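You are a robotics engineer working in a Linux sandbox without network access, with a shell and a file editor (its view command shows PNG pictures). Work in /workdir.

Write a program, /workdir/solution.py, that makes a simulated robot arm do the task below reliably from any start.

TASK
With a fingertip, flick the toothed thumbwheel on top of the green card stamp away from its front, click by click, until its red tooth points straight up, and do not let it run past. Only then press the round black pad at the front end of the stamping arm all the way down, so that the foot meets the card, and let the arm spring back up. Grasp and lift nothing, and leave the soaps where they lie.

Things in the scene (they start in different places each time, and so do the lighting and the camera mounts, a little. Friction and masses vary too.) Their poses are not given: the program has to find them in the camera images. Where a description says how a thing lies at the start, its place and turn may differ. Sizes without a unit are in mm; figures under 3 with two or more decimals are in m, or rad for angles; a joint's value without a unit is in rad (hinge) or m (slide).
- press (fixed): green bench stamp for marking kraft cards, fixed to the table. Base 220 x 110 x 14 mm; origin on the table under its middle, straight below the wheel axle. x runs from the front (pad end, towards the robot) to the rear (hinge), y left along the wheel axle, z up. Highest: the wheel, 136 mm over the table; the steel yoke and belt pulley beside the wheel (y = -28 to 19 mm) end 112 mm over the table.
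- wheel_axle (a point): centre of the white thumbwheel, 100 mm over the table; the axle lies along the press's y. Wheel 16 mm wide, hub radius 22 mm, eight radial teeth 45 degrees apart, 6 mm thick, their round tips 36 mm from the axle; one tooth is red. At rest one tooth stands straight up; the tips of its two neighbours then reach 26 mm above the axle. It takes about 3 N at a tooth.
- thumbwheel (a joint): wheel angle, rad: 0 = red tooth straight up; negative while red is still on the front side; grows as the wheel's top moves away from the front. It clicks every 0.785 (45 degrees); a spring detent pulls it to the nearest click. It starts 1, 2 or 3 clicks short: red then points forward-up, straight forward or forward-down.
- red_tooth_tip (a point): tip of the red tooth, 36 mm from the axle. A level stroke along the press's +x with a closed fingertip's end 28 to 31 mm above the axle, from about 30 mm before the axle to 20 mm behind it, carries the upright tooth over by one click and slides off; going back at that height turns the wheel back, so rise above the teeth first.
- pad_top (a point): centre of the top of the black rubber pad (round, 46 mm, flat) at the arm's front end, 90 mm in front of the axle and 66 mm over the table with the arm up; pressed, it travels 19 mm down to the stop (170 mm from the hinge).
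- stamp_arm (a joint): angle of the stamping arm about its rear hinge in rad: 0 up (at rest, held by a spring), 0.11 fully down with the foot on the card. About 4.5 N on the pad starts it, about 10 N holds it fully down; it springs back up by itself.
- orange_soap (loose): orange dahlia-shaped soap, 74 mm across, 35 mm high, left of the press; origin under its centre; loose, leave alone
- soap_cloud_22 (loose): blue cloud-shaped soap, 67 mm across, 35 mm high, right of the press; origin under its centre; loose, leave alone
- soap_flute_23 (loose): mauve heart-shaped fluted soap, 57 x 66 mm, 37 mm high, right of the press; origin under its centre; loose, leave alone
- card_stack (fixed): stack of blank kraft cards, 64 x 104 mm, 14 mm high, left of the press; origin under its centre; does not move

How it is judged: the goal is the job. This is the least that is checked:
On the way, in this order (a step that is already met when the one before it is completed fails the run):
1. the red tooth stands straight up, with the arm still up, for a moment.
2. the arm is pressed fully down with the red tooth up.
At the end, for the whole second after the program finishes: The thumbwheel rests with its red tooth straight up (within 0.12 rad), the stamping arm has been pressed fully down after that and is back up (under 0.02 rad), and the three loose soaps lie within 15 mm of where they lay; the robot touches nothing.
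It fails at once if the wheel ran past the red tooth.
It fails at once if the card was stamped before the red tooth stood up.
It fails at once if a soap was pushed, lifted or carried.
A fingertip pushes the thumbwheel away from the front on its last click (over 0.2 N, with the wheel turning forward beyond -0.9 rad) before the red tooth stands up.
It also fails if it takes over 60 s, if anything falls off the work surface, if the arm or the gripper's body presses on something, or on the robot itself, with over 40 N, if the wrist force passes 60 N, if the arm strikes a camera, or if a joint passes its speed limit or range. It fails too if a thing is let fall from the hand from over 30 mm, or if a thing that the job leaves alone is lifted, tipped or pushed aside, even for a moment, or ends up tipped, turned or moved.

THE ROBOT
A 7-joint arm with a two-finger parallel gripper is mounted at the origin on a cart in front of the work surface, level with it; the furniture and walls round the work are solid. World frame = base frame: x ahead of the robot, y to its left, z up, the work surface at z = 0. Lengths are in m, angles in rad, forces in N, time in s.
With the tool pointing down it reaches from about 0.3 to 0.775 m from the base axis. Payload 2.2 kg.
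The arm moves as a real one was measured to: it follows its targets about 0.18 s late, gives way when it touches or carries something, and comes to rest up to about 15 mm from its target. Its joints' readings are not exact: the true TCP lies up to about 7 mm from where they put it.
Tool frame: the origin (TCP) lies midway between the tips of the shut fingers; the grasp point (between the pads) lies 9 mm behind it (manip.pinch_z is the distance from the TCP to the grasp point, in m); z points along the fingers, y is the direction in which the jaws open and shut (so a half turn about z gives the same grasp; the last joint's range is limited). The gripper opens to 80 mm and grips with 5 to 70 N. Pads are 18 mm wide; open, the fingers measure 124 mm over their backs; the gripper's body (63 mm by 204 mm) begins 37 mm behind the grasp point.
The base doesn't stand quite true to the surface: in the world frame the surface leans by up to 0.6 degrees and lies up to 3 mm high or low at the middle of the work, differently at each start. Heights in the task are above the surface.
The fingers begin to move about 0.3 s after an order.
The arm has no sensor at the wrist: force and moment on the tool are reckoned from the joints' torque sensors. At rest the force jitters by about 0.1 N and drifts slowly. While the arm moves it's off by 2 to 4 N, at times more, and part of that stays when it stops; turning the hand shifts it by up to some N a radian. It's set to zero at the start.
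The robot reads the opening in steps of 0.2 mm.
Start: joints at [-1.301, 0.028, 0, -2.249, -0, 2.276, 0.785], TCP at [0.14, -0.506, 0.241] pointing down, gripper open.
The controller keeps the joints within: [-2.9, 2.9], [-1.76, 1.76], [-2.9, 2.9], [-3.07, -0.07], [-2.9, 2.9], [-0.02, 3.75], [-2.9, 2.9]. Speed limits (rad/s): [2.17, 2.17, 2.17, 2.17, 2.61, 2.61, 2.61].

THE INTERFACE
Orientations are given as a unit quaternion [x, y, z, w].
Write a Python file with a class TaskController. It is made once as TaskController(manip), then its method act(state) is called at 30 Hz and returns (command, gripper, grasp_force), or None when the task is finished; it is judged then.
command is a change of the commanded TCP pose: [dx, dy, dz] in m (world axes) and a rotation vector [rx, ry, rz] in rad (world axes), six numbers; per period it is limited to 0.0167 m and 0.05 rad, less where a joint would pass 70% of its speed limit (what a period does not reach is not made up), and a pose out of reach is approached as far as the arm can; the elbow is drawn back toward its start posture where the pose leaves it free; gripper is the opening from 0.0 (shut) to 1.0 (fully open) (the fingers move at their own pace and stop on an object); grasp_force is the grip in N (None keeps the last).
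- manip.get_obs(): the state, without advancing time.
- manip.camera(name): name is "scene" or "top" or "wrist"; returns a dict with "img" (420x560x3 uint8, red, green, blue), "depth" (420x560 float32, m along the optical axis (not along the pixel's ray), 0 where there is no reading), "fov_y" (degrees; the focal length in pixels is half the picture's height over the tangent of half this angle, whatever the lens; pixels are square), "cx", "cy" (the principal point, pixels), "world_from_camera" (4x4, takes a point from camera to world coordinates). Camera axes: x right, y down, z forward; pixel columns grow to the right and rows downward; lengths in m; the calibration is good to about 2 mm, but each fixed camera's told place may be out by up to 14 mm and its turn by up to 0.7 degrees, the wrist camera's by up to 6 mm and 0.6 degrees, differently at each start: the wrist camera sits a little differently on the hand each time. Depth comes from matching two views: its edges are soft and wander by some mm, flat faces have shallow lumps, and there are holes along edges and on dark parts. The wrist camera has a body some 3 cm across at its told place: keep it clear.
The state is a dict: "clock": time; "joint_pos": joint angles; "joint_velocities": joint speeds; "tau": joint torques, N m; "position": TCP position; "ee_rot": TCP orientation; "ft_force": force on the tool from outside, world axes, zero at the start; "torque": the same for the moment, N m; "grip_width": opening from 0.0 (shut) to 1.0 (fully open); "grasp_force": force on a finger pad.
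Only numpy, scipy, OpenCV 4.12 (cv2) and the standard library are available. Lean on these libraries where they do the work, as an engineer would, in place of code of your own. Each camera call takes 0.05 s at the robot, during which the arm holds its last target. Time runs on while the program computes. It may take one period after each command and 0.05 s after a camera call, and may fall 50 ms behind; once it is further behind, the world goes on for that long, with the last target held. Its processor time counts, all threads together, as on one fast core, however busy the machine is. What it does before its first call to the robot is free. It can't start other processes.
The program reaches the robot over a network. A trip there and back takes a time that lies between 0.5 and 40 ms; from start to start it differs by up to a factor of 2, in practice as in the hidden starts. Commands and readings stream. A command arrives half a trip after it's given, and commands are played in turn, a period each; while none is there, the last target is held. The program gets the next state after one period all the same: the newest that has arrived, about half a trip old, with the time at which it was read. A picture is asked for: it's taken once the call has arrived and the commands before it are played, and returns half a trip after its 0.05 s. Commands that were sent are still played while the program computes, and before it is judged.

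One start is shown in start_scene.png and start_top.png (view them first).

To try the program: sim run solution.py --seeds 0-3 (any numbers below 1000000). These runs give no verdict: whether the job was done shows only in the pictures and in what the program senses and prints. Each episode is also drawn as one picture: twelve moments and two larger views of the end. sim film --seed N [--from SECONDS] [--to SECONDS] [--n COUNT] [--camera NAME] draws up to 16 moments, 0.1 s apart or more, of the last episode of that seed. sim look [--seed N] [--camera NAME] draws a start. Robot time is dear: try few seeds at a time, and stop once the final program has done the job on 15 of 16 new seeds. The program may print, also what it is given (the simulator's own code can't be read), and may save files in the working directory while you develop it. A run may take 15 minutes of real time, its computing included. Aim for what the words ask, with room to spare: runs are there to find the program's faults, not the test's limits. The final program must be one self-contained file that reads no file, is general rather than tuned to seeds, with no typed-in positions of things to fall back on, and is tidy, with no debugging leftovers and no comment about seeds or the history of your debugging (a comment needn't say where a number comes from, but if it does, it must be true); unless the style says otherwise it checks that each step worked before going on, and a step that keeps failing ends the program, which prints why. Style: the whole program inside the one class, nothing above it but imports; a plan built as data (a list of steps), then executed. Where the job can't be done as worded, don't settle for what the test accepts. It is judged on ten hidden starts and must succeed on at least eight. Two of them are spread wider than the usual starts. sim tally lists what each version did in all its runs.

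View /workdir/start_scene.png

View /workdir/start_top.png

```bash
cd /workdir; ls -la; sim --help; sim run --help; sim look --help; sim film --help; nproc; python3 -c "import numpy,scipy,cv2;print(numpy.__version__,scipy.__version__,cv2.__version__)"
```

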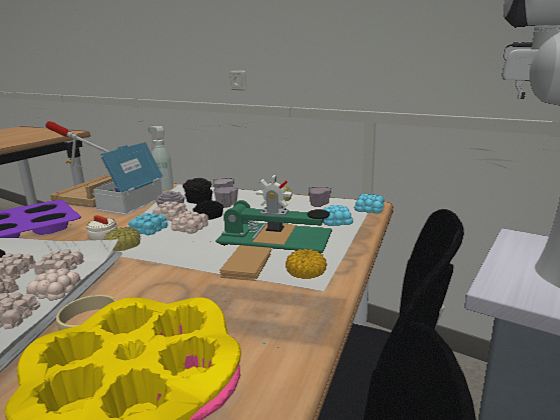

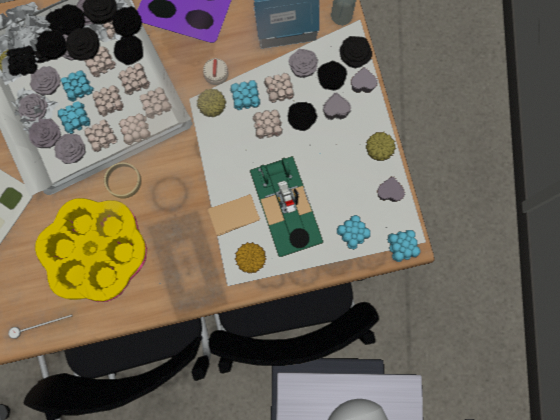

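```text
total 692
drwxr-xr-x  3 agent agent   4096 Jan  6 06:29 .
drwxr-xr-x 23 root  root    4096 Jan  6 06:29 ..
drwxr-xr-x  2 agent agent   4096 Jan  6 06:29 pics
-rw-r--r--  1 agent agent 350472 Jan  1  1970 start_scene.png
-rw-r--r--  1 agent agent 341845 Jan  1  1970 start_top.png
usage: sim [-h] {run,look,film,tally} ...

positional arguments:
  {run,look,film,tally}

options:
  -h, --help            show this help message and exit
usage: sim run [-h] [--seeds SEEDS] [--film] program

positional arguments:
  program

options:
  -h, --help     show this help message and exit
  --seeds SEEDS
  --film
usage: sim look [-h] [--seed SEED] [--camera CAMERA]

options:
  -h, --help       show this help message and exit
  --seed SEED
  --camera CAMERA
usage: sim film [-h] [--seed SEED] [--from START] [--to STOP] [--n N]
                [--camera CAMERA]

options:
  -h, --help       show this help message and exit
  --seed SEED
  --from START
  --to STOP
  --n N
  --camera CAMERA
4
2.3.5 1.16.1 4.12.0
```

```bash
cd /workdir; for s in 1 2 3; do sim look --seed $s --camera top; done; sim look --seed 1 --camera wrist; ls pics
cat > probe.py <<'E'
import numpy as np, pickle, time
class TaskController:
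    def __init__(s,m):
        s.m=m
        d={n:m.camera(n) for n in ("scene","top","wrist")}
        d['obs']=m.get_obs()
        print(d['obs'], m.pinch_z, [a for a in dir(m) if a[0]!='_'])
        for n in ("scene","top","wrist"): print(n,{k:v for k,v in d[n].items() if k not in('img','depth')})
        pickle.dump(d,open('/workdir/d0_%d.pkl'%(abs(d['top']['world_from_camera'][0,3])*1e6),'wb'))
    def act(s,st): return None
E
sim run probe.py --seeds 0-3; ls
```

```text
picture: /workdir/pics/look_1.png
picture: /workdir/pics/look_2.png
picture: /workdir/pics/look_3.png
picture: /workdir/pics/look_4.png
look_1.png
look_2.png
look_3.png
look_4.png
seed 0: ran (1.52 s)
  peaks (forces smoothed over 0.04 s; joint_speed as a share of its limit): {'wrist_N': 0.11, 'joint_speed': 0.0}
  printed:
    {'clock': 0.2083, 'joint_pos': array([-1.30110692e+00,  2.64366674e-02,  1.20542091e-04, -2.24804177e+00,
           -2.46475806e-06,  2.27615040e+00,  7.85397152e-01]), 'joint_velocities': array([ 3.26603649e-04,  5.60362663e-04, -4.17767589e-04, -6.44474617e-04,
            7.84012951e-05, -3.46887526e-05,  1.50378485e-03]), 'tau': array([  0.03783572, -28.74496696,   0.05425144,  20.66080558,
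             0.49384288,   2.17965373,   0.19042798]), 'position': array([ 0.140033  , -0.50635044,  0.24210026]), 'ee_rot': array([ 7.95785377e-01, -6.05578182e-01,  6.65657228e-04,  5.05731632e-04]), 'ft_force': array([-0.05562915, -0.13048139,  0.07262047]), 'torque': array([-0.03370266,  0.01170603, -0.01054219]), 'grasp_force': 0.0, 'grip_width': 1.0002484472049689} 0.0088 ['MotionError', 'camera', 'get_obs', 'pinch_z']
    scene {'fov_y': 52.02468714632376, 'cx': 282.8976276365303, 'cy': 204.5942074899326, 'world_from_camera': array([[-0.85411268, -0.14363436,  0.49986068,  0.04535808],
           [-0.51939569,  0.28514302, -0.80555668,  0.80443798],
           [-0.02682617, -0.94766166, -0.31814734,  0.36605844],
           [ 0.        ,  0.        ,  0.        ,  1.        ]])}
    top {'fov_y': 37.62576648013178, 'cx': 280.0452260010528, 'cy': 207.4866995537168, 'world_from_camera': array([[-0.00311606, -0.98097664,  0.19410081,  0.24783689],
           [-0.99998811,  0.00378483,  0.00307471,  0.16168975],
           [-0.00375086, -0.19408892, -0.98097677,  1.39637248],
           [ 0.        ,  0.        ,  0.        ,  1.        ]])}
    wrist {'fov_y': 69.83637467616724, 'cx': 276.6074090375328, 'cy': 209.57742797961689, 'world_from_camera': array([[-9.63739588e-01, -2.53261359e-01, -8.40517127e-02,
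             1.41855436e-01],
           [-2.66844521e-01,  9.14789438e-01,  3.03239650e-01,
            -5.74576645e-01],
           [ 9.07329779e-05,  3.14672795e-01, -9.49200202e-01,
             3.35233502e-01],
           [ 0.00000000e+00,  0.00000000e+00,  0.00000000e+00,
             1.00000000e+00]])}
seed 1: ran (1.52 s)
  peaks (forces smoothed over 0.04 s; joint_speed as a share of its limit): {'wrist_N': 0.08, 'joint_speed': 0.0}
  printed:
    {'clock': 0.2083, 'joint_pos': array([-1.30109522e+00,  2.64335455e-02,  1.00591245e-04, -2.24803929e+00,
           -4.81380217e-06,  2.27615807e+00,  7.85391957e-01]), 'joint_velocities': array([-0.00147214,  0.00084654, -0.00061542,  0.00063112, -0.00061683,
            0.00108695, -0.00059952]), 'tau': array([  0.32286371, -28.88267382,   0.35584828,  20.68207398,
             0.47095207,   2.21357232,   0.20198415]), 'position': array([ 0.14002932, -0.50635453,  0.24210365]), 'ee_rot': array([ 7.95784910e-01, -6.05578787e-01,  6.70234380e-04,  5.10677976e-04]), 'ft_force': array([-0.16035205, -0.09380414, -0.01028543]), 'torque': array([ 0.00333253, -0.00315719, -0.0119019 ]), 'grasp_force': 0.0, 'grip_width': 1.0002484472049689} 0.0088 ['MotionError', 'camera', 'get_obs', 'pinch_z']
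    scene {'fov_y': 52.02468714632376, 'cx': 282.8976276365303, 'cy': 204.5942074899326, 'world_from_camera': array([[-8.28612923e-01, -1.80400229e-01,  5.29958849e-01,
             6.78741877e-02],
           [-5.59821926e-01,  2.67332163e-01, -7.84304103e-01,
             8.27381351e-01],
           [-1.86405299e-04, -9.46567099e-01, -3.22506889e-01,
             3.57668250e-01],
           [ 0.00000000e+00,  0.00000000e+00,  0.00000000e+00,
             1.00000000e+00]])}
    top {'fov_y': 37.62576648013178, 'cx': 280.0452260010528, 'cy': 207.4866995537168, 'world_from_camera': array([[-1.87625840e-02, -9.86493184e-01,  1.62724196e-01,
             2.48932914e-01],
           [-9.99823387e-01,  1.86877227e-02, -1.99084820e-03,
             1.62548418e-01],
           [-1.07698647e-03, -1.62732810e-01, -9.86669586e-01,
             1.38464293e+00],
           [ 0.00000000e+00,  0.00000000e+00,  0.00000000e+00,
             1.00000000e+00]])}
    wrist {'fov_y': 69.83637467616724, 'cx': 276.6074090375328, 'cy': 209.57742797961689, 'world_from_camera': array([[-9.63743461e-01, -2.53248096e-01, -8.40472678e-02,
             1.41842627e-01],
           [-2.66830532e-01,  9.14793602e-01,  3.03239400e-01,
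            -5.74578777e-01],
           [ 9.11022921e-05,  3.14671366e-01, -9.49200676e-01,
             3.35233260e-01],
           [ 0.00000000e+00,  0.00000000e+00,  0.00000000e+00,
             1.00000000e+00]])}
seed 2: ran (1.55 s)
  peaks (forces smoothed over 0.04 s; joint_speed as a share of its limit): {'wrist_N': 0.13, 'joint_speed': 0.0}
  printed:
    {'clock': 0.2333, 'joint_pos': array([-1.30109583e+00,  2.64362128e-02,  1.26210341e-04, -2.24803900e+00,
           -2.43580174e-06,  2.27615956e+00,  7.85396480e-01]), 'joint_velocities': array([-0.0001527 ,  0.00112107,  0.00033802,  0.00039655, -0.00072914,
            0.00089396, -0.00057136]), 'tau': array([-3.28093223e-02, -2.88570639e+01, -1.33420632e-02,  2.07491498e+01,
            5.00744381e-01,  2.21204764e+00,  2.41118329e-01]), 'position': array([ 0.14004235, -0.50635114,  0.24210251]), 'ee_rot': array([ 7.95790644e-01, -6.05571252e-01,  6.70641860e-04,  5.09408371e-04]), 'ft_force': array([-0.06281309, -0.43516524, -0.12897743]), 'torque': array([ 0.01576499, -0.01428128,  0.03353679]), 'grasp_force': 0.0, 'grip_width': 1.0002484472049689} 0.0088 ['MotionError', 'camera', 'get_obs', 'pinch_z']
    scene {'fov_y': 52.02468714632376, 'cx': 282.8976276365303, 'cy': 204.5942074899326, 'world_from_camera': array([[-0.83755942, -0.17625091,  0.51713619,  0.0374285 ],
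           [-0.54631488,  0.28032171, -0.78927802,  0.81010123],
           [-0.00585354, -0.94358643, -0.33107458,  0.36351418],
           [ 0.        ,  0.        ,  0.        ,  1.        ]])}
    top {'fov_y': 37.62576648013178, 'cx': 280.0452260010528, 'cy': 207.4866995537168, 'world_from_camera': array([[-0.03016678, -0.98031564,  0.19511846,  0.22826417],
           [-0.99939147,  0.03300185,  0.01129473,  0.14058822],
           [-0.01751167, -0.194659  , -0.98071464,  1.41945541],
           [ 0.        ,  0.        ,  0.        ,  1.        ]])}
    wrist {'fov_y': 69.83637467616724, 'cx': 276.6074090375328, 'cy': 209.57742797961689, 'world_from_camera': array([[-9.63737421e-01, -2.53268776e-01, -8.40542071e-02,
             1.41842991e-01],
           [-2.66852346e-01,  9.14787300e-01,  3.03239214e-01,
            -5.74582930e-01],
           [ 9.06966031e-05,  3.14673041e-01, -9.49200121e-01,
             3.35234531e-01],
           [ 0.00000000e+00,  0.00000000e+00,  0.00000000e+00,
             1.00000000e+00]])}
seed 3: ran (1.52 s)
  peaks (forces smoothed over 0.04 s; joint_speed as a share of its limit): {'wrist_N': 0.08, 'joint_speed': 0.0}
  printed:
    {'clock': 0.2167, 'joint_pos': array([-1.30108996e+00,  2.64459887e-02,  1.42839591e-04, -2.24804242e+00,
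            3.54241858e-06,  2.27616425e+00,  7.85395237e-01]), 'joint_velocities': array([ 0.00148859, -0.00279132,  0.0003671 , -0.00063451,  0.00041123,
            0.00109844,  0.00093664]), 'tau': array([-3.02347487e-02, -2.88072956e+01, -1.29725296e-03,  2.06651951e+01,
            4.82894201e-01,  2.23035839e+00,  1.58872308e-01]), 'position': array([ 0.14005407, -0.5063466 ,  0.2420963 ]), 'ee_rot': array([ 7.95796661e-01, -6.05563351e-01,  6.68774250e-04,  5.04837049e-04]), 'ft_force': array([-0.39398663,  0.01225429,  0.1165449 ]), 'torque': array([ 3.21589745e-05,  2.86971810e-02, -1.83651363e-02]), 'grasp_force': 0.0, 'grip_width': 1.0002484472049689} 0.0088 ['MotionError', 'camera', 'get_obs', 'pinch_z']
    scene {'fov_y': 52.02468714632376, 'cx': 282.8976276365303, 'cy': 204.5942074899326, 'world_from_camera': array([[-0.82987802, -0.17970247,  0.52821349,  0.046629  ],
           [-0.55781359,  0.24668819, -0.79245753,  0.82505165],
           [ 0.01210255, -0.95228775, -0.30496158,  0.36037286],
           [ 0.        ,  0.        ,  0.        ,  1.        ]])}
    top {'fov_y': 37.62576648013178, 'cx': 280.0452260010528, 'cy': 207.4866995537168, 'world_from_camera': array([[-1.19776612e-02, -9.82214246e-01,  1.87381189e-01,
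             2.31071033e-01],
           [-9.99922072e-01,  1.24249724e-02,  1.21280662e-03,
             1.46449025e-01],
           [-3.51944204e-03, -1.87352060e-01, -9.82286526e-01,
             1.40891665e+00],
           [ 0.00000000e+00,  0.00000000e+00,  0.00000000e+00,
             1.00000000e+00]])}
    wrist {'fov_y': 69.83637467616724, 'cx': 276.6074090375328, 'cy': 209.57742797961689, 'world_from_camera': array([[-9.63728910e-01, -2.53298334e-01, -8.40627316e-02,
             1.41872569e-01],
           [-2.66883084e-01,  9.14779864e-01,  3.03234595e-01,
            -5.74571669e-01],
           [ 9.00765076e-05,  3.14670866e-01, -9.49200842e-01,
             3.35233751e-01],
           [ 0.00000000e+00,  0.00000000e+00,  0.00000000e+00,
             1.00000000e+00]])}
4 run
d0_228264.pkl
d0_231071.pkl
d0_247836.pkl
d0_248932.pkl
pics
probe.py
start_scene.png
start_top.png
```

```bash
cd /workdir; cat > v.py <<'E'
import pickle,glob,cv2,numpy as np
rows=[]
for f in sorted(glob.glob('d0_*.pkl')):
    d=pickle.load(open(f,'rb'))
    t=d['top']
    dep=t['depth'];H,W=dep.shape;fo=H/2/np.tan(np.radians(t['fov_y']/2))
    v,u=np.mgrid[:H,:W]
    P=np.dstack([(u-t['cx'])/fo*dep,(v-t['cy'])/fo*dep,dep])@t['world_from_camera'][:3,:3].T+t['world_from_camera'][:3,3]
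    z=cv2.applyColorMap(np.clip((P[...,2]+.02)/.17*255,0,255).astype('u1'),cv2.COLORMAP_JET);z[dep==0]=0
    rows.append(np.hstack([t['img'][...,::-1],z,d['scene']['img'][...,::-1]]))
cv2.imwrite('pics/a.png',np.vstack(rows))
E
python3 v.py
```

View /workdir/pics/a.png

View /workdir/pics/look_4.png

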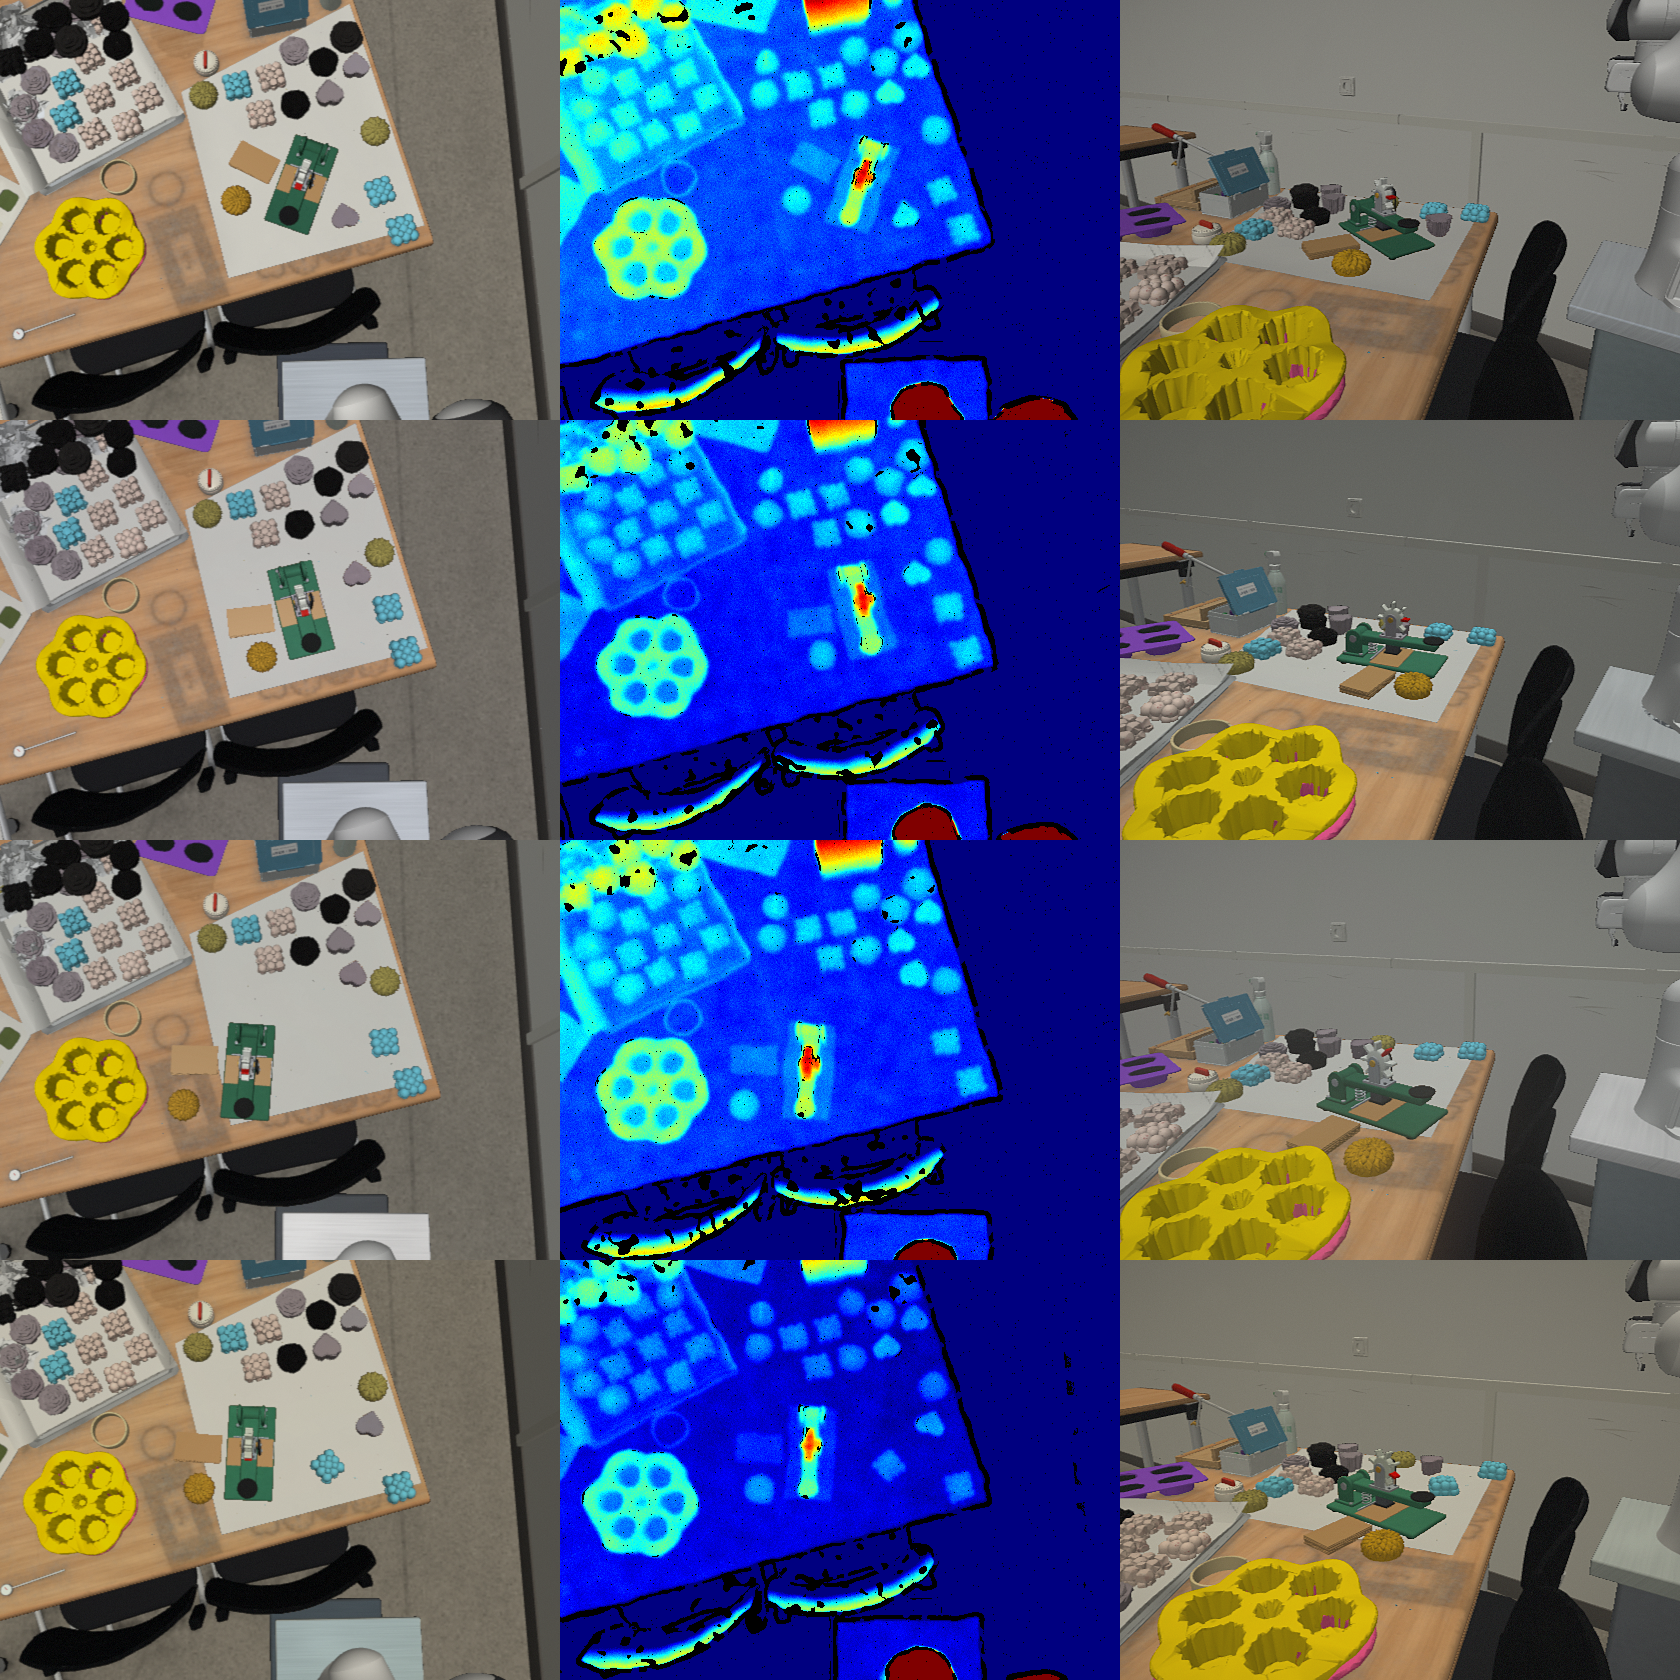

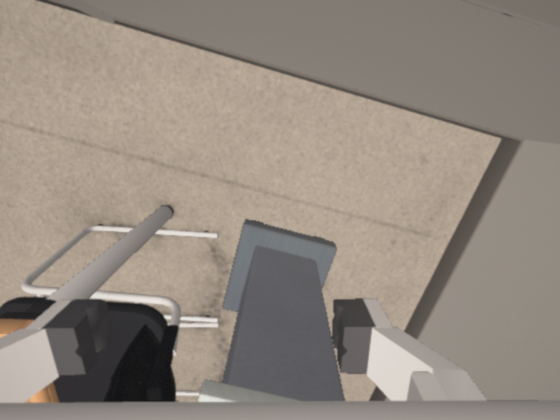

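```bash
cd /workdir; cat > probe.py <<'E'
import numpy as np, pickle, cv2
from scipy.spatial.transform import Rotation as R
class TaskController:
    def __init__(s,m):
        s.m=m; s.g=s.run(); s.log=[]; s.shots=[]; s.cp=None
    def cloud(s,t):
        dep=t['depth'];H,W=dep.shape;fo=H/2/np.tan(np.radians(t['fov_y']/2))
        v,u=np.mgrid[:H,:W]
        return np.dstack([(u-t['cx'])/fo*dep,(v-t['cy'])/fo*dep,dep])@t['world_from_camera'][:3,:3].T+t['world_from_camera'][:3,3]
    def act(s,st):
        s.st=st
        if s.cp is None:
            s.cp=st['position'].copy(); s.cr=R.from_quat(st['ee_rot']); x=s.cr.apply([1,0,0]); s.yaw=np.arctan2(x[1],x[0])
        c=next(s.g,None)
        s.log.append(dict(st,cp=s.cp.copy(),yaw=s.yaw))
        if c is None:
            pickle.dump((s.shots,s.log,s.c,s.a),open('/workdir/p1_%d.pkl'%s.id,'wb')); return None
        return c,0.0,20
    def to(s,p,yaw):
        r=R.from_euler('z',yaw)*R.from_euler('x',np.pi)
        c=np.r_[p-s.cp,(r*s.cr.inv()).as_rotvec()]; s.cp=p.copy(); s.cr=r; s.yaw=yaw
        return c
    def move(s,p,yaw,T,polar=False):
        p0=s.cp.copy();y0=s.yaw;n=int(T*30)
        for i in range(1,n+1):
            t=i/n;t=t*t*(3-2*t)
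            q=p0+(p-p0)*t
            if polar:
                r=np.hypot(*p0[:2])*(1-t)+np.hypot(*p[:2])*t; a=np.arctan2(p0[1],p0[0])*(1-t)+np.arctan2(p[1],p[0])*t
                q[:2]=r*np.cos(a),r*np.sin(a)
            yield s.to(q,y0+(yaw-y0)*t)
    def wait(s,T):
        for i in range(int(T*30)): yield np.zeros(6)
    def shot(s):
        s.shots.append((s.m.camera('wrist'),s.st))
        print(np.round(s.st['clock'],2),np.round((s.st['position']-s.cp)*1e3,1),np.round(np.degrees((R.from_quat(s.st['ee_rot'])*s.cr.inv()).as_rotvec()),2),np.round(s.st['joint_pos'],2),np.round(s.st['ft_force'],1))
    def run(s):
        t=s.m.camera('top'); s.id=abs(t['world_from_camera'][0,3])*1e6
        P=s.cloud(t); h=cv2.cvtColor(t['img'],cv2.COLOR_RGB2HSV)
        g=cv2.inRange(h,(60,90,30),(88,255,255))
        n,l,stt,_=cv2.connectedComponentsWithStats(cv2.dilate(g,np.ones((15,15),'u1')))
        k=1+np.argmax(stt[1:,4]); pts=P[(l==k)&(g>0)&(t['depth']>0)]
        c,(w,hh),a=cv2.minAreaRect(pts[:,:2].astype('f4')); a=np.radians(a+(90 if w<hh else 0)); a=(a+np.pi/2)%np.pi-np.pi/2
        print(c,w,hh,np.degrees(a)); s.c=c; s.a=a
        W=lambda x,y,z: np.r_[c,0]+R.from_euler('z',a).apply([x,y,z])
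        yield from s.move(W(0,0,.24),a+np.pi/2,4,True); yield from s.wait(1); s.shot()
        yield from s.move(W(0,0,.17),a+np.pi/2,1.5); yield from s.wait(1); s.shot()
        yield from s.move(W(0,0,.22),a+np.pi,2.5); yield from s.wait(1); s.shot()
        yield from s.move(W(0,0,.17),a+np.pi,1.5); yield from s.wait(1); s.shot()
        yield from s.move(W(-.035,0,.165),a+np.pi,1.5); yield from s.wait(1); s.shot()
        yield from s.move(W(.025,0,.165),a+np.pi,2.5); yield from s.wait(1); s.shot()
        yield from s.move(W(.025,0,.175),a+np.pi,2); yield from s.wait(1)
        yield from s.move(W(.025,0,.165),a+np.pi,2); yield from s.wait(1)
E
sim run probe.py --seeds 0-1
cat > v.py <<'E'
import pickle,glob,cv2,numpy as np
for j,f in enumerate(sorted(glob.glob('p1_*.pkl'))):
  shots,log,c,a=pickle.load(open(f,'rb'));rows=[]
  for t,st in shots:
    dep=t['depth'];H,W=dep.shape;fo=H/2/np.tan(np.radians(t['fov_y']/2))
    v,u=np.mgrid[:H,:W]
    P=np.dstack([(u-t['cx'])/fo*dep,(v-t['cy'])/fo*dep,dep])@t['world_from_camera'][:3,:3].T+t['world_from_camera'][:3,3]
    z=cv2.applyColorMap(np.clip((P[...,2]+.01)/.21*255,0,255).astype('u1'),cv2.COLORMAP_JET);z[dep==0]=0
    rows.append(np.vstack([t['img'][...,::-1],z]))
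  cv2.imwrite('pics/a%d.png'%j,np.vstack([np.hstack(rows[:3]),np.hstack(rows[3:])]))
E
python3 v.py; python3 -c "import matplotlib"
```

View /workdir/pics/a0.png

```text
seed 0: ran (27.35 s)
  peaks (forces smoothed over 0.04 s; joint_speed as a share of its limit): {'wrist_N': 0.63, 'joint_speed': 0.36}
  printed:
    (0.4677503705024719, 0.23926283419132233) 0.10705190151929855 0.21759913861751556 -4.233322143554714
    5.07 [-0.6  1.1  2.2] [ 0.08 -0.08 -1.73] [ 0.11  0.03  0.36 -2.25 -0.01  2.28 -0.2 ] [ -6.9 -14.7  -1.4]
    7.64 [2.3 1.9 2.8] [-0.1   0.49 -1.  ] [ 0.32  0.16  0.15 -2.28 -0.03  2.43 -0.2 ] [ -6.2 -12.7  -1.5]
    11.22 [ 1.9 -0.2 -6.5] [-0.63 -0.76 -1.25] [ 0.38  0.07  0.1  -2.27 -0.03  2.35 -1.76] [  4.2 -11.1  -1.6]
    13.79 [2.8 0.6 3.1] [-0.9   0.02 -1.2 ] [ 0.43  0.16  0.05 -2.28 -0.03  2.43 -1.76] [  5.2 -12.6   0.1]
    16.38 [ 7.9  1.4 -3.3] [-1.06  0.31  0.58] [ 0.47  0.12  0.04 -2.37 -0.03  2.47 -1.76] [  5.1 -11.5  -1.9]
    19.95 [-4.2 -0.2  1. ] [-0.66 -1.14 -1.01] [ 0.46  0.2  -0.01 -2.25 -0.03  2.46 -1.79] [  5.  -11.9  -1.3]
seed 1: ran (27.36 s)
  peaks (forces smoothed over 0.04 s; joint_speed as a share of its limit): {'wrist_N': 0.63, 'joint_speed': 0.36}
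  printed:
    (0.5125736594200134, 0.22816774249076843) 0.10664094984531403 0.2174869030714035 -3.402305603027338
    5.07 [-2.1 -1.6 -0.9] [-0.5  -0.92 -1.41] [ 0.07  0.13  0.36 -2.14 -0.08  2.27 -0.23] [-5.  10.   0.5]
    7.64 [3.2 0.4 2.4] [-1.05  0.   -1.17] [ 0.28  0.25  0.14 -2.15 -0.08  2.39 -0.23] [-4.2 10.6  1.4]
    11.22 [ 1.9 -0.6 -6.4] [-0.8  -0.82 -1.16] [ 0.3   0.17  0.12 -2.14 -0.05  2.32 -1.82] [-5.7  4.1 -0.1]
    13.8 [2.9 0.  3. ] [-1.12 -0.04 -1.11] [ 0.36  0.25  0.06 -2.15 -0.05  2.39 -1.82] [-7.1  3.7  1. ]
    16.38 [ 7.6  1.5 -3.2] [-1.05  0.29  0.07] [ 0.41  0.2   0.04 -2.25 -0.03  2.44 -1.82] [-8.4  3.  -0.7]
    19.95 [-4.4 -0.1  1.1] [-0.79 -1.09 -1.01] [ 0.41  0.29 -0.   -2.11 -0.03  2.41 -1.85] [-7.6  1.   0.2]
seed 0 drawn, picture: /workdir/pics/film_6_0.png
seed 1 drawn, picture: /workdir/pics/film_6_1.png
2 run
Traceback (most recent call last):
  File "<string>", line 1, in <module>
    import matplotlib
ModuleNotFoundError: No module named 'matplotlib'
```

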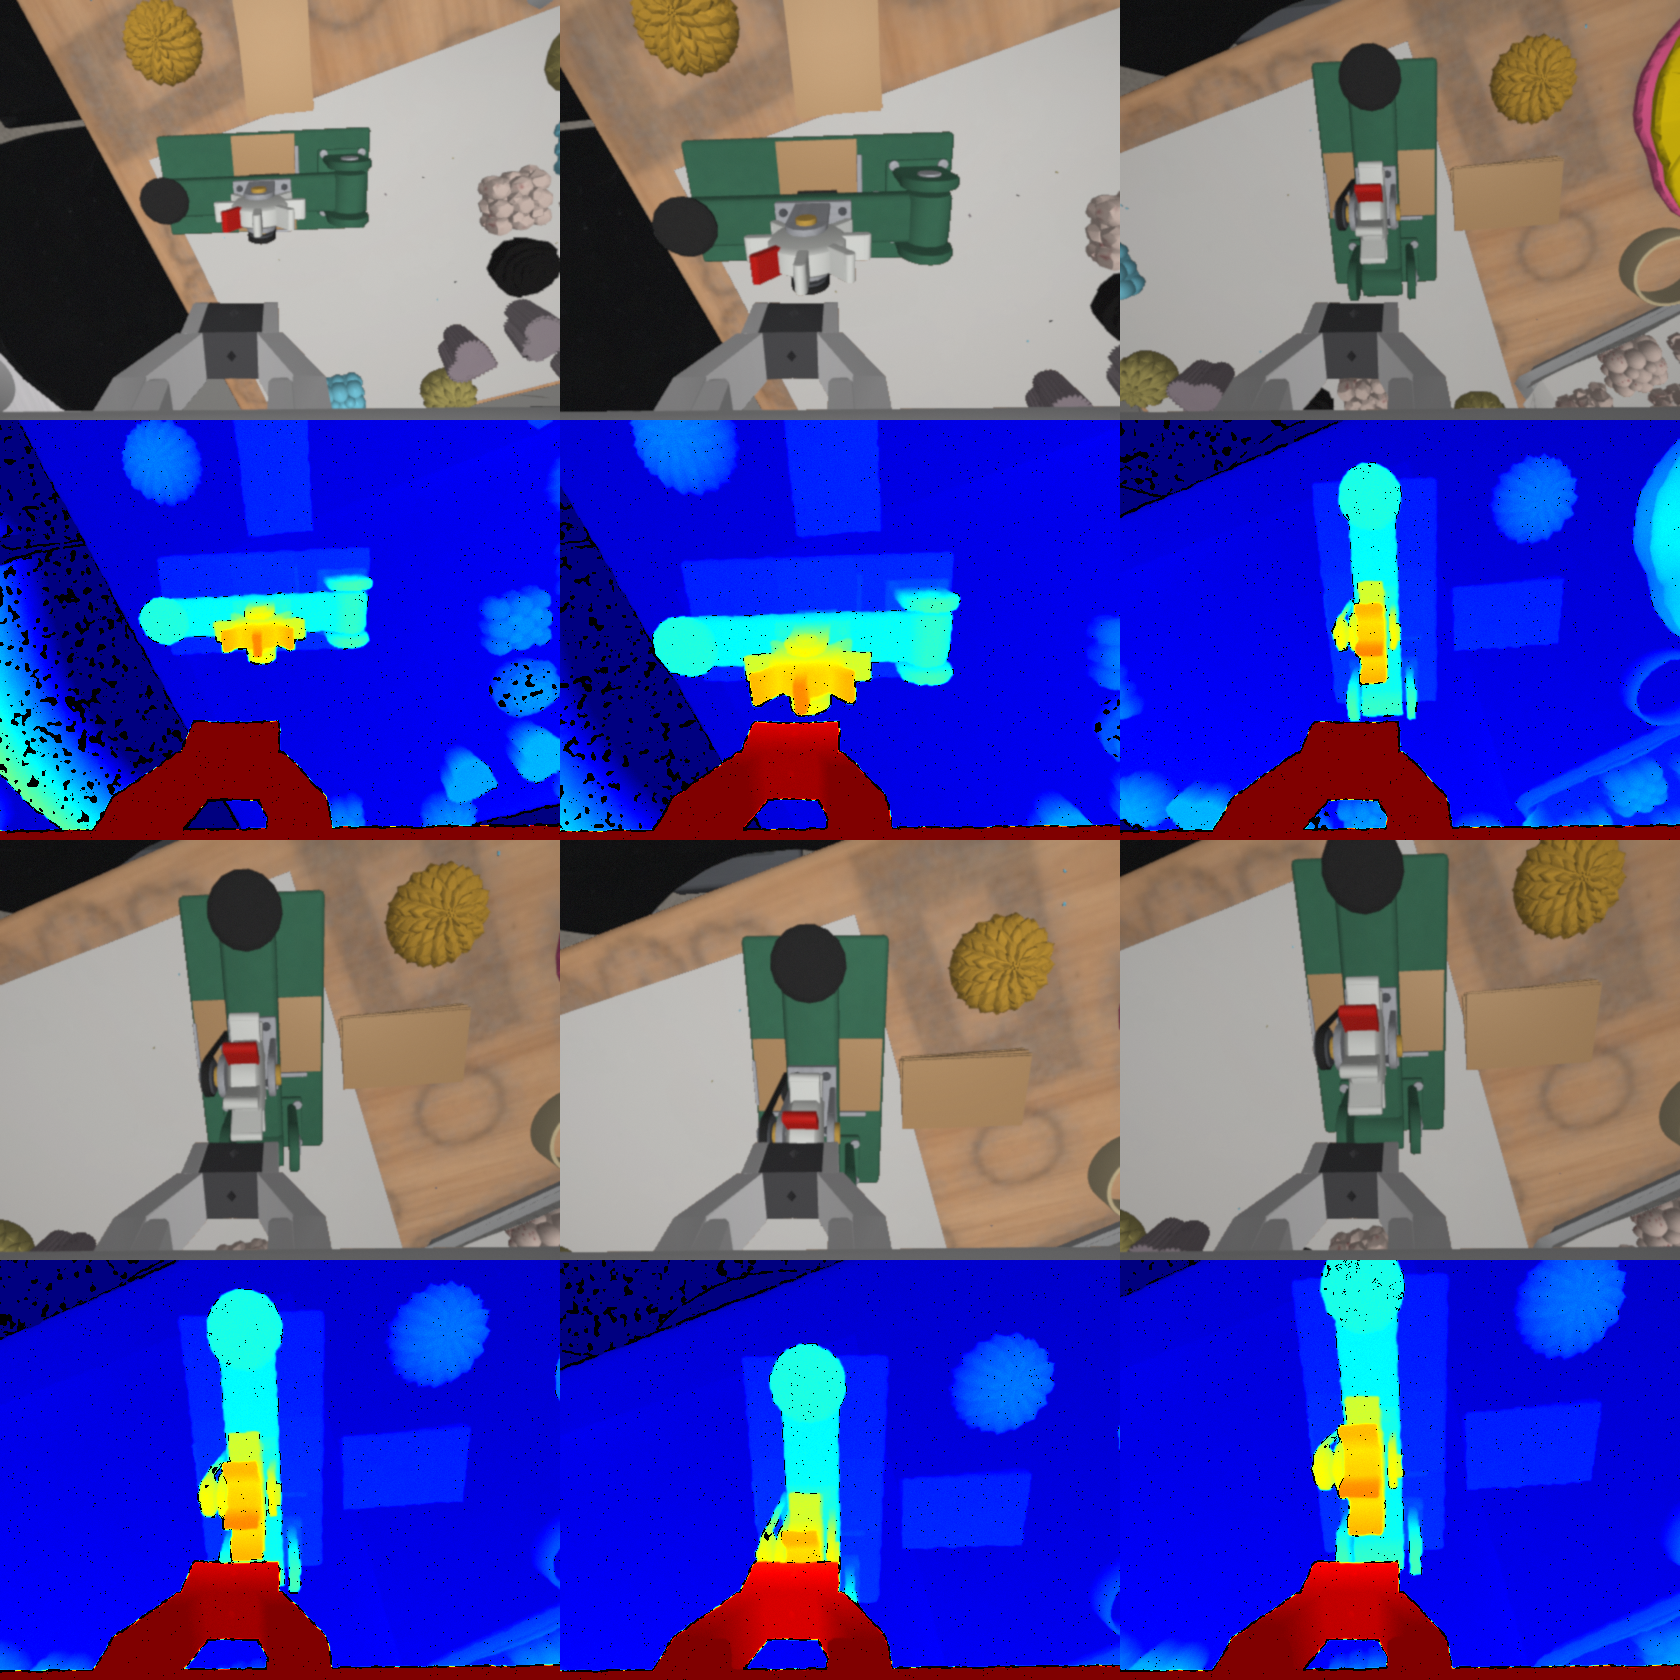

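```bash
cd /workdir; cat > u.py <<'E'
import pickle,glob,cv2,numpy as np
from scipy.spatial.transform import Rotation as R
np.set_printoptions(precision=2,suppress=True,linewidth=170)
def cloud(t):
    dep=t['depth'];H,W=dep.shape;fo=H/2/np.tan(np.radians(t['fov_y']/2))
    v,u=np.mgrid[:H,:W]
    return np.dstack([(u-t['cx'])/fo*dep,(v-t['cy'])/fo*dep,dep])@t['world_from_camera'][:3,:3].T+t['world_from_camera'][:3,3]
def scat(xy,col,x0,x1,y0,y1,s,grid=10):
    im=np.full((int((y1-y0)*s),int((x1-x0)*s),3),(90,60,40),'u1')
    for g in range(int(np.ceil(x0/grid))*grid,int(x1),grid):
        cv2.line(im,(int((g-x0)*s),0),(int((g-x0)*s),9999),(130,100,80));cv2.putText(im,str(g),(int((g-x0)*s),10),0,.35,(0,255,255))
    for g in range(int(np.ceil(y0/grid))*grid,int(y1),grid):
        cv2.line(im,(0,int((y1-g)*s)),(9999,int((y1-g)*s)),(130,100,80));cv2.putText(im,str(g),(0,int((y1-g)*s)),0,.35,(0,255,255))
    for (x,y),c in zip(xy,col): cv2.circle(im,(int((x-x0)*s),int((y1-y)*s)),1,[int(v) for v in c[::-1]],-1)
    return im
E
cat > v.py <<'E'
from u import *
rows=[]
for j,f in enumerate(sorted(glob.glob('p1_*.pkl'))):
  shots,log,c,a=pickle.load(open(f,'rb'))
  t,st=shots[3]; P=cloud(t); ok=t['depth']>0
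  T=(P-st['position'])@R.from_quat(st['ee_rot']).as_matrix()*1e3
  print('cam',(t['world_from_camera'][:3,3]-st['position'])@R.from_quat(st['ee_rot']).as_matrix()*1e3)
  m=ok&(np.abs(T[...,0])<30)&(np.abs(T[...,1])<30)&(T[...,2]<15)&(T[...,2]>-40)
  m2=m&(np.abs(T[...,1])<6)
  r=[scat(T[m2][:,[0,2]],t['img'][m2],-25,25,-40,10,8),scat(T[m][:,[1,2]],t['img'][m],-25,25,-40,10,8)]
  for k in (3,1):
    t,st=shots[k]; P=cloud(t); ok=t['depth']>0
    Q=(P-np.r_[c,0])@R.from_euler('z',a).as_matrix()*1e3
    m=ok&(Q[...,2]>80)&(Q[...,2]<150); yc=np.median(Q[m&(Q[...,2]>122)][:,1]); m&=np.abs(Q[...,1]-yc)<5
    r.append(scat(Q[m][:,[0,2]],t['img'][m],-50,50,75,155,5))
  rows.append(np.hstack(r))
  if j==0:
    for l in log[::4]:
      if l['clock']>13: print('%.2f'%l['clock'],(l['cp']-np.r_[c,0])*1e3,(l['position']-l['cp'])*1e3,l['ft_force'])
cv2.imwrite('pics/a.png',np.vstack(rows))
cv2.imwrite('pics/b.png',np.hstack([cv2.resize(pickle.load(open(f,'rb'))[0][3][0]['img'][260:,130:330,::-1],None,fx=4,fy=4,interpolation=cv2.INTER_NEAREST) for f in sorted(glob.glob('p1_*.pkl'))]))
E
python3 v.py
```

View /workdir/pics/a.png

View /workdir/pics/b.png

```text
cam [ 66.4   16.43 -93.02]
13.09 [  0.   0. 170.] [2.73 0.7  3.14] [  5.84 -12.36   0.34]
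13.22 [  0.   0. 170.] [2.77 0.7  3.15] [  5.75 -12.65   0.33]
13.36 [  0.   0. 170.] [2.78 0.68 3.14] [  5.31 -12.71   0.36]
13.49 [  0.   0. 170.] [2.8  0.66 3.13] [  4.84 -12.44   0.31]
13.62 [  0.   0. 170.] [2.81 0.63 3.13] [  5.09 -12.73   0.24]
13.76 [  0.   0. 170.] [2.82 0.6  3.13] [  5.24 -12.67   0.06]
13.97 [ -0.78   0.06 169.89] [3.61 0.53 3.23] [  4.77 -12.39   0.49]
14.11 [ -2.92   0.22 169.58] [5.71 0.42 3.52] [  4.78 -12.26   0.47]
14.24 [ -6.12   0.45 169.12] [8.35 0.44 3.55] [  4.33 -12.34   0.76]
14.38 [-10.1    0.75 168.55] [10.75  0.67  2.82] [  4.73 -12.29  -0.01]
14.51 [-14.56   1.08 167.91] [12.8   1.04  1.41] [  4.86 -12.76   0.45]
14.64 [-19.19   1.42 167.25] [14.51  1.47 -0.42] [  5.11 -12.9   -2.24]
14.78 [-23.72   1.76 166.6 ] [15.69  1.84 -2.25] [  5.72 -10.82  -1.58]
14.91 [-27.85   2.06 166.01] [15.91  1.94 -3.15] [  5.85 -12.74  -1.33]
15.04 [-31.27   2.31 165.52] [15.22  1.88 -3.23] [  4.38 -11.8   -0.6 ]
15.18 [-33.71   2.5  165.17] [13.71  1.8  -3.13] [  3.74 -12.55  -0.31]
15.31 [-34.85   2.58 165.01] [11.52  1.77 -3.17] [  5.8  -13.17  -0.76]
15.44 [-34.9    2.58 165.  ] [ 9.2   1.77 -3.34] [  4.41 -12.45  -2.07]
15.57 [-34.9    2.58 165.  ] [ 8.06  1.69 -3.37] [  4.63 -13.2   -1.75]
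15.71 [-34.9    2.58 165.  ] [ 7.84  1.52 -3.32] [  6.14 -11.98  -1.66]
15.84 [-34.9    2.58 165.  ] [ 7.87  1.38 -3.33] [  5.49 -11.96  -2.06]
15.97 [-34.9    2.58 165.  ] [ 7.9   1.33 -3.34] [  5.37 -11.39  -2.05]
16.11 [-34.9    2.58 165.  ] [ 7.89  1.36 -3.34] [  5.38 -11.5   -2.11]
16.24 [-34.9    2.58 165.  ] [ 7.88  1.37 -3.34] [  5.34 -11.48  -1.89]
16.38 [-34.87   2.58 165.  ] [ 7.85  1.38 -3.34] [  5.15 -11.55  -1.9 ]
16.58 [-34.14   2.53 165.  ] [ 7.12  1.43 -3.34] [  5.43 -11.38  -1.96]
16.72 [-32.53   2.41 165.  ] [ 5.58  1.47 -3.34] [  4.95 -11.01  -2.32]
16.85 [-30.13   2.23 165.  ] [ 3.48  1.27 -3.31] [  5.07 -10.91  -1.9 ]
16.98 [-27.08   2.   165.  ] [ 1.    0.74 -3.26] [  5.53 -12.41  -1.97]
17.12 [-23.46   1.74 165.  ] [-1.85  0.   -3.19] [  5.17 -11.34  -0.35]
17.25 [-19.39   1.44 165.  ] [-5.   -0.87 -3.1 ] [  3.84 -11.7   -1.48]
17.38 [-14.98   1.11 165.  ] [-8.32 -1.82 -2.89] [  4.81 -13.05  -1.75]
17.52 [-10.35   0.77 165.  ] [-10.75  -2.29  -1.63] [  3.09 -14.52  -3.35]
17.65 [ -5.58   0.41 165.  ] [-12.26  -2.31   0.54] [  2.54 -13.18  -4.35]
17.78 [ -0.81   0.06 165.  ] [-13.19  -2.06   2.2 ] [ 2.62 -9.91 -0.4 ]
17.92 [  3.87  -0.29 165.  ] [-13.56  -1.58   2.55] [  4.36 -10.82  -1.61]
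18.05 [  8.34  -0.62 165.  ] [-13.4   -1.     2.18] [  5.77 -11.04   0.66]
18.18 [ 12.51  -0.93 165.  ] [-12.82  -0.45   1.72] [  3.95 -11.18  -2.4 ]
18.32 [ 16.25  -1.2  165.  ] [-12.14  -0.13   1.4 ] [  4.19 -14.13  -1.72]
18.45 [ 19.46  -1.44 165.  ] [-11.23  -0.08   1.35] [  4.06 -12.98   0.45]
18.58 [ 22.02  -1.63 165.  ] [-10.06  -0.19   1.36] [  4.81 -12.06   0.13]
18.72 [ 23.84  -1.76 165.  ] [-8.71 -0.28  1.34] [  2.13 -11.82  -1.4 ]
18.85 [ 24.81  -1.84 165.  ] [-7.16 -0.31  1.26] [  3.94 -12.17  -1.6 ]
18.98 [ 24.93  -1.85 165.  ] [-5.54 -0.31  1.14] [  4.96 -13.16  -1.76]
19.12 [ 24.93  -1.85 165.  ] [-4.61 -0.26  1.01] [  5.68 -12.45  -1.05]
19.25 [ 24.93  -1.85 165.  ] [-4.34 -0.19  0.93] [  5.35 -11.91  -1.3 ]
19.38 [ 24.93  -1.85 165.  ] [-4.3  -0.17  0.95] [  4.88 -12.04  -1.61]
19.52 [ 24.93  -1.85 165.  ] [-4.29 -0.15  0.97] [  5.12 -12.05  -1.54]
19.65 [ 24.93  -1.85 165.  ] [-4.28 -0.18  0.96] [  5.2  -11.88  -1.42]
19.78 [ 24.93  -1.85 165.  ] [-4.27 -0.2   0.97] [  5.3  -11.87  -1.25]
19.92 [ 24.93  -1.85 165.  ] [-4.25 -0.24  0.97] [  5.23 -11.95  -1.29]
20.12 [ 24.93  -1.85 165.13] [-4.23 -0.29  0.83] [  5.04 -11.54  -1.09]
20.26 [ 24.93  -1.85 165.49] [-4.22 -0.3   0.49] [  5.22 -11.55  -1.29]
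20.39 [ 24.93  -1.85 166.04] [-4.15 -0.31  0.02] [  5.24 -12.04  -1.03]
20.52 [ 24.93  -1.85 166.75] [-4.03 -0.28 -0.51] [  6.11 -12.24  -1.47]
20.66 [ 24.93  -1.85 167.59] [-3.84 -0.23 -1.07] [  6.5  -11.84  -1.87]
20.79 [ 24.93  -1.85 168.52] [-3.6  -0.15 -1.63] [  5.98 -11.44  -1.07]
20.93 [ 24.93  -1.85 169.5 ] [-3.33 -0.05 -2.19] [  4.73 -11.59  -2.02]
21.06 [ 24.93  -1.85 170.5 ] [-3.04  0.05 -2.73] [  4.54 -11.78  -1.5 ]
21.19 [ 24.93  -1.85 171.48] [-2.73  0.17 -3.22] [  4.61 -11.53  -0.65]
21.32 [ 24.93  -1.85 172.41] [-2.41  0.29 -3.64] [  3.81 -10.71  -0.48]
21.46 [ 24.93  -1.85 173.25] [-2.11  0.41 -3.99] [ 4.11 -9.9  -0.91]
21.59 [ 24.93  -1.85 173.96] [-1.81  0.52 -4.25] [  4.86 -10.56  -1.88]
21.73 [ 24.93  -1.85 174.51] [-1.55  0.61 -4.38] [  4.57 -10.52  -2.19]
21.86 [ 24.93  -1.85 174.87] [-1.33  0.69 -4.39] [  4.97 -10.34  -1.8 ]
21.99 [ 24.93  -1.85 175.  ] [-1.17  0.76 -4.25] [  4.56 -10.15  -1.41]
22.12 [ 24.93  -1.85 175.  ] [-1.07  0.79 -4.09] [  4.52 -10.21  -1.42]
22.26 [ 24.93  -1.85 175.  ] [-1.02  0.78 -4.03] [  4.46 -10.18  -1.6 ]
22.39 [ 24.93  -1.85 175.  ] [-1.02  0.77 -4.03] [  4.46 -10.17  -1.54]
22.52 [ 24.93  -1.85 175.  ] [-1.02  0.77 -4.03] [  4.56 -10.06  -1.5 ]
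22.66 [ 24.93  -1.85 175.  ] [-1.01  0.75 -4.03] [  4.49 -10.2   -1.56]
22.79 [ 24.93  -1.85 175.  ] [-1.    0.74 -4.03] [  4.65 -10.07  -1.69]
22.93 [ 24.93  -1.85 175.  ] [-0.99  0.72 -4.03] [  4.68 -10.    -1.54]
23.06 [ 24.93  -1.85 174.97] [-0.99  0.72 -4.  ] [  4.53 -10.29  -1.51]
23.19 [ 24.93  -1.85 174.72] [-0.99  0.7  -3.75] [  4.52 -10.23  -1.5 ]
23.32 [ 24.93  -1.85 174.26] [-0.99  0.7  -3.3 ] [  4.47 -10.12  -1.62]
23.46 [ 24.93  -1.85 173.62] [-0.98  0.69 -2.65] [  4.53 -10.11  -1.41]
23.59 [ 24.93  -1.85 172.84] [-0.98  0.69 -1.87] [  4.69 -10.25  -1.49]
23.73 [ 24.93  -1.85 171.95] [-0.97  0.68 -0.98] [  4.48 -10.36  -1.52]
23.86 [ 24.93  -1.85 170.99] [-0.97  0.67 -0.02] [  4.48 -10.4   -1.66]
23.99 [ 24.93  -1.85 170.  ] [-0.97  0.66  0.97] [  4.5  -10.3   -1.71]
24.12 [ 24.93  -1.85 169.01] [-0.97  0.66  1.96] [  4.64 -10.4   -1.82]
24.26 [ 24.93  -1.85 168.05] [-0.96  0.66  2.92] [  4.72 -10.39  -1.81]
24.39 [ 24.93  -1.85 167.16] [-1.03  0.62  3.57] [  4.72 -11.03  -1.01]
24.52 [ 24.93  -1.85 166.38] [-1.21  0.52  3.65] [  3.48 -10.29  -1.05]
24.66 [ 24.93  -1.85 165.74] [-1.45  0.41  3.4 ] [ 3.53 -9.72  0.1 ]
24.79 [ 24.93  -1.85 165.28] [-1.65  0.29  3.08] [ 2.42 -9.37 -0.1 ]
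24.93 [ 24.93  -1.85 165.03] [-1.81  0.21  2.76] [  2.61 -10.04  -0.39]
25.06 [ 24.93  -1.85 165.  ] [-1.9   0.16  2.44] [  3.22 -10.99  -0.63]
25.19 [ 24.93  -1.85 165.  ] [-1.94  0.13  2.27] [  3.51 -10.56  -1.31]
25.32 [ 24.93  -1.85 165.  ] [-1.95  0.12  2.26] [  3.26 -10.53  -1.14]
25.46 [ 24.93  -1.85 165.  ] [-1.95  0.11  2.25] [  3.24 -10.67  -1.21]
25.59 [ 24.93  -1.85 165.  ] [-1.95  0.12  2.25] [  3.44 -10.67  -0.95]
25.73 [ 24.93  -1.85 165.  ] [-1.95  0.12  2.26] [  3.36 -10.75  -0.82]
25.86 [ 24.93  -1.85 165.  ] [-1.94  0.12  2.26] [  3.28 -10.59  -0.84]
25.99 [ 24.93  -1.85 165.  ] [-1.94  0.11  2.25] [  3.38 -10.79  -0.84]
cam [ 66.4   16.44 -93.02]
```

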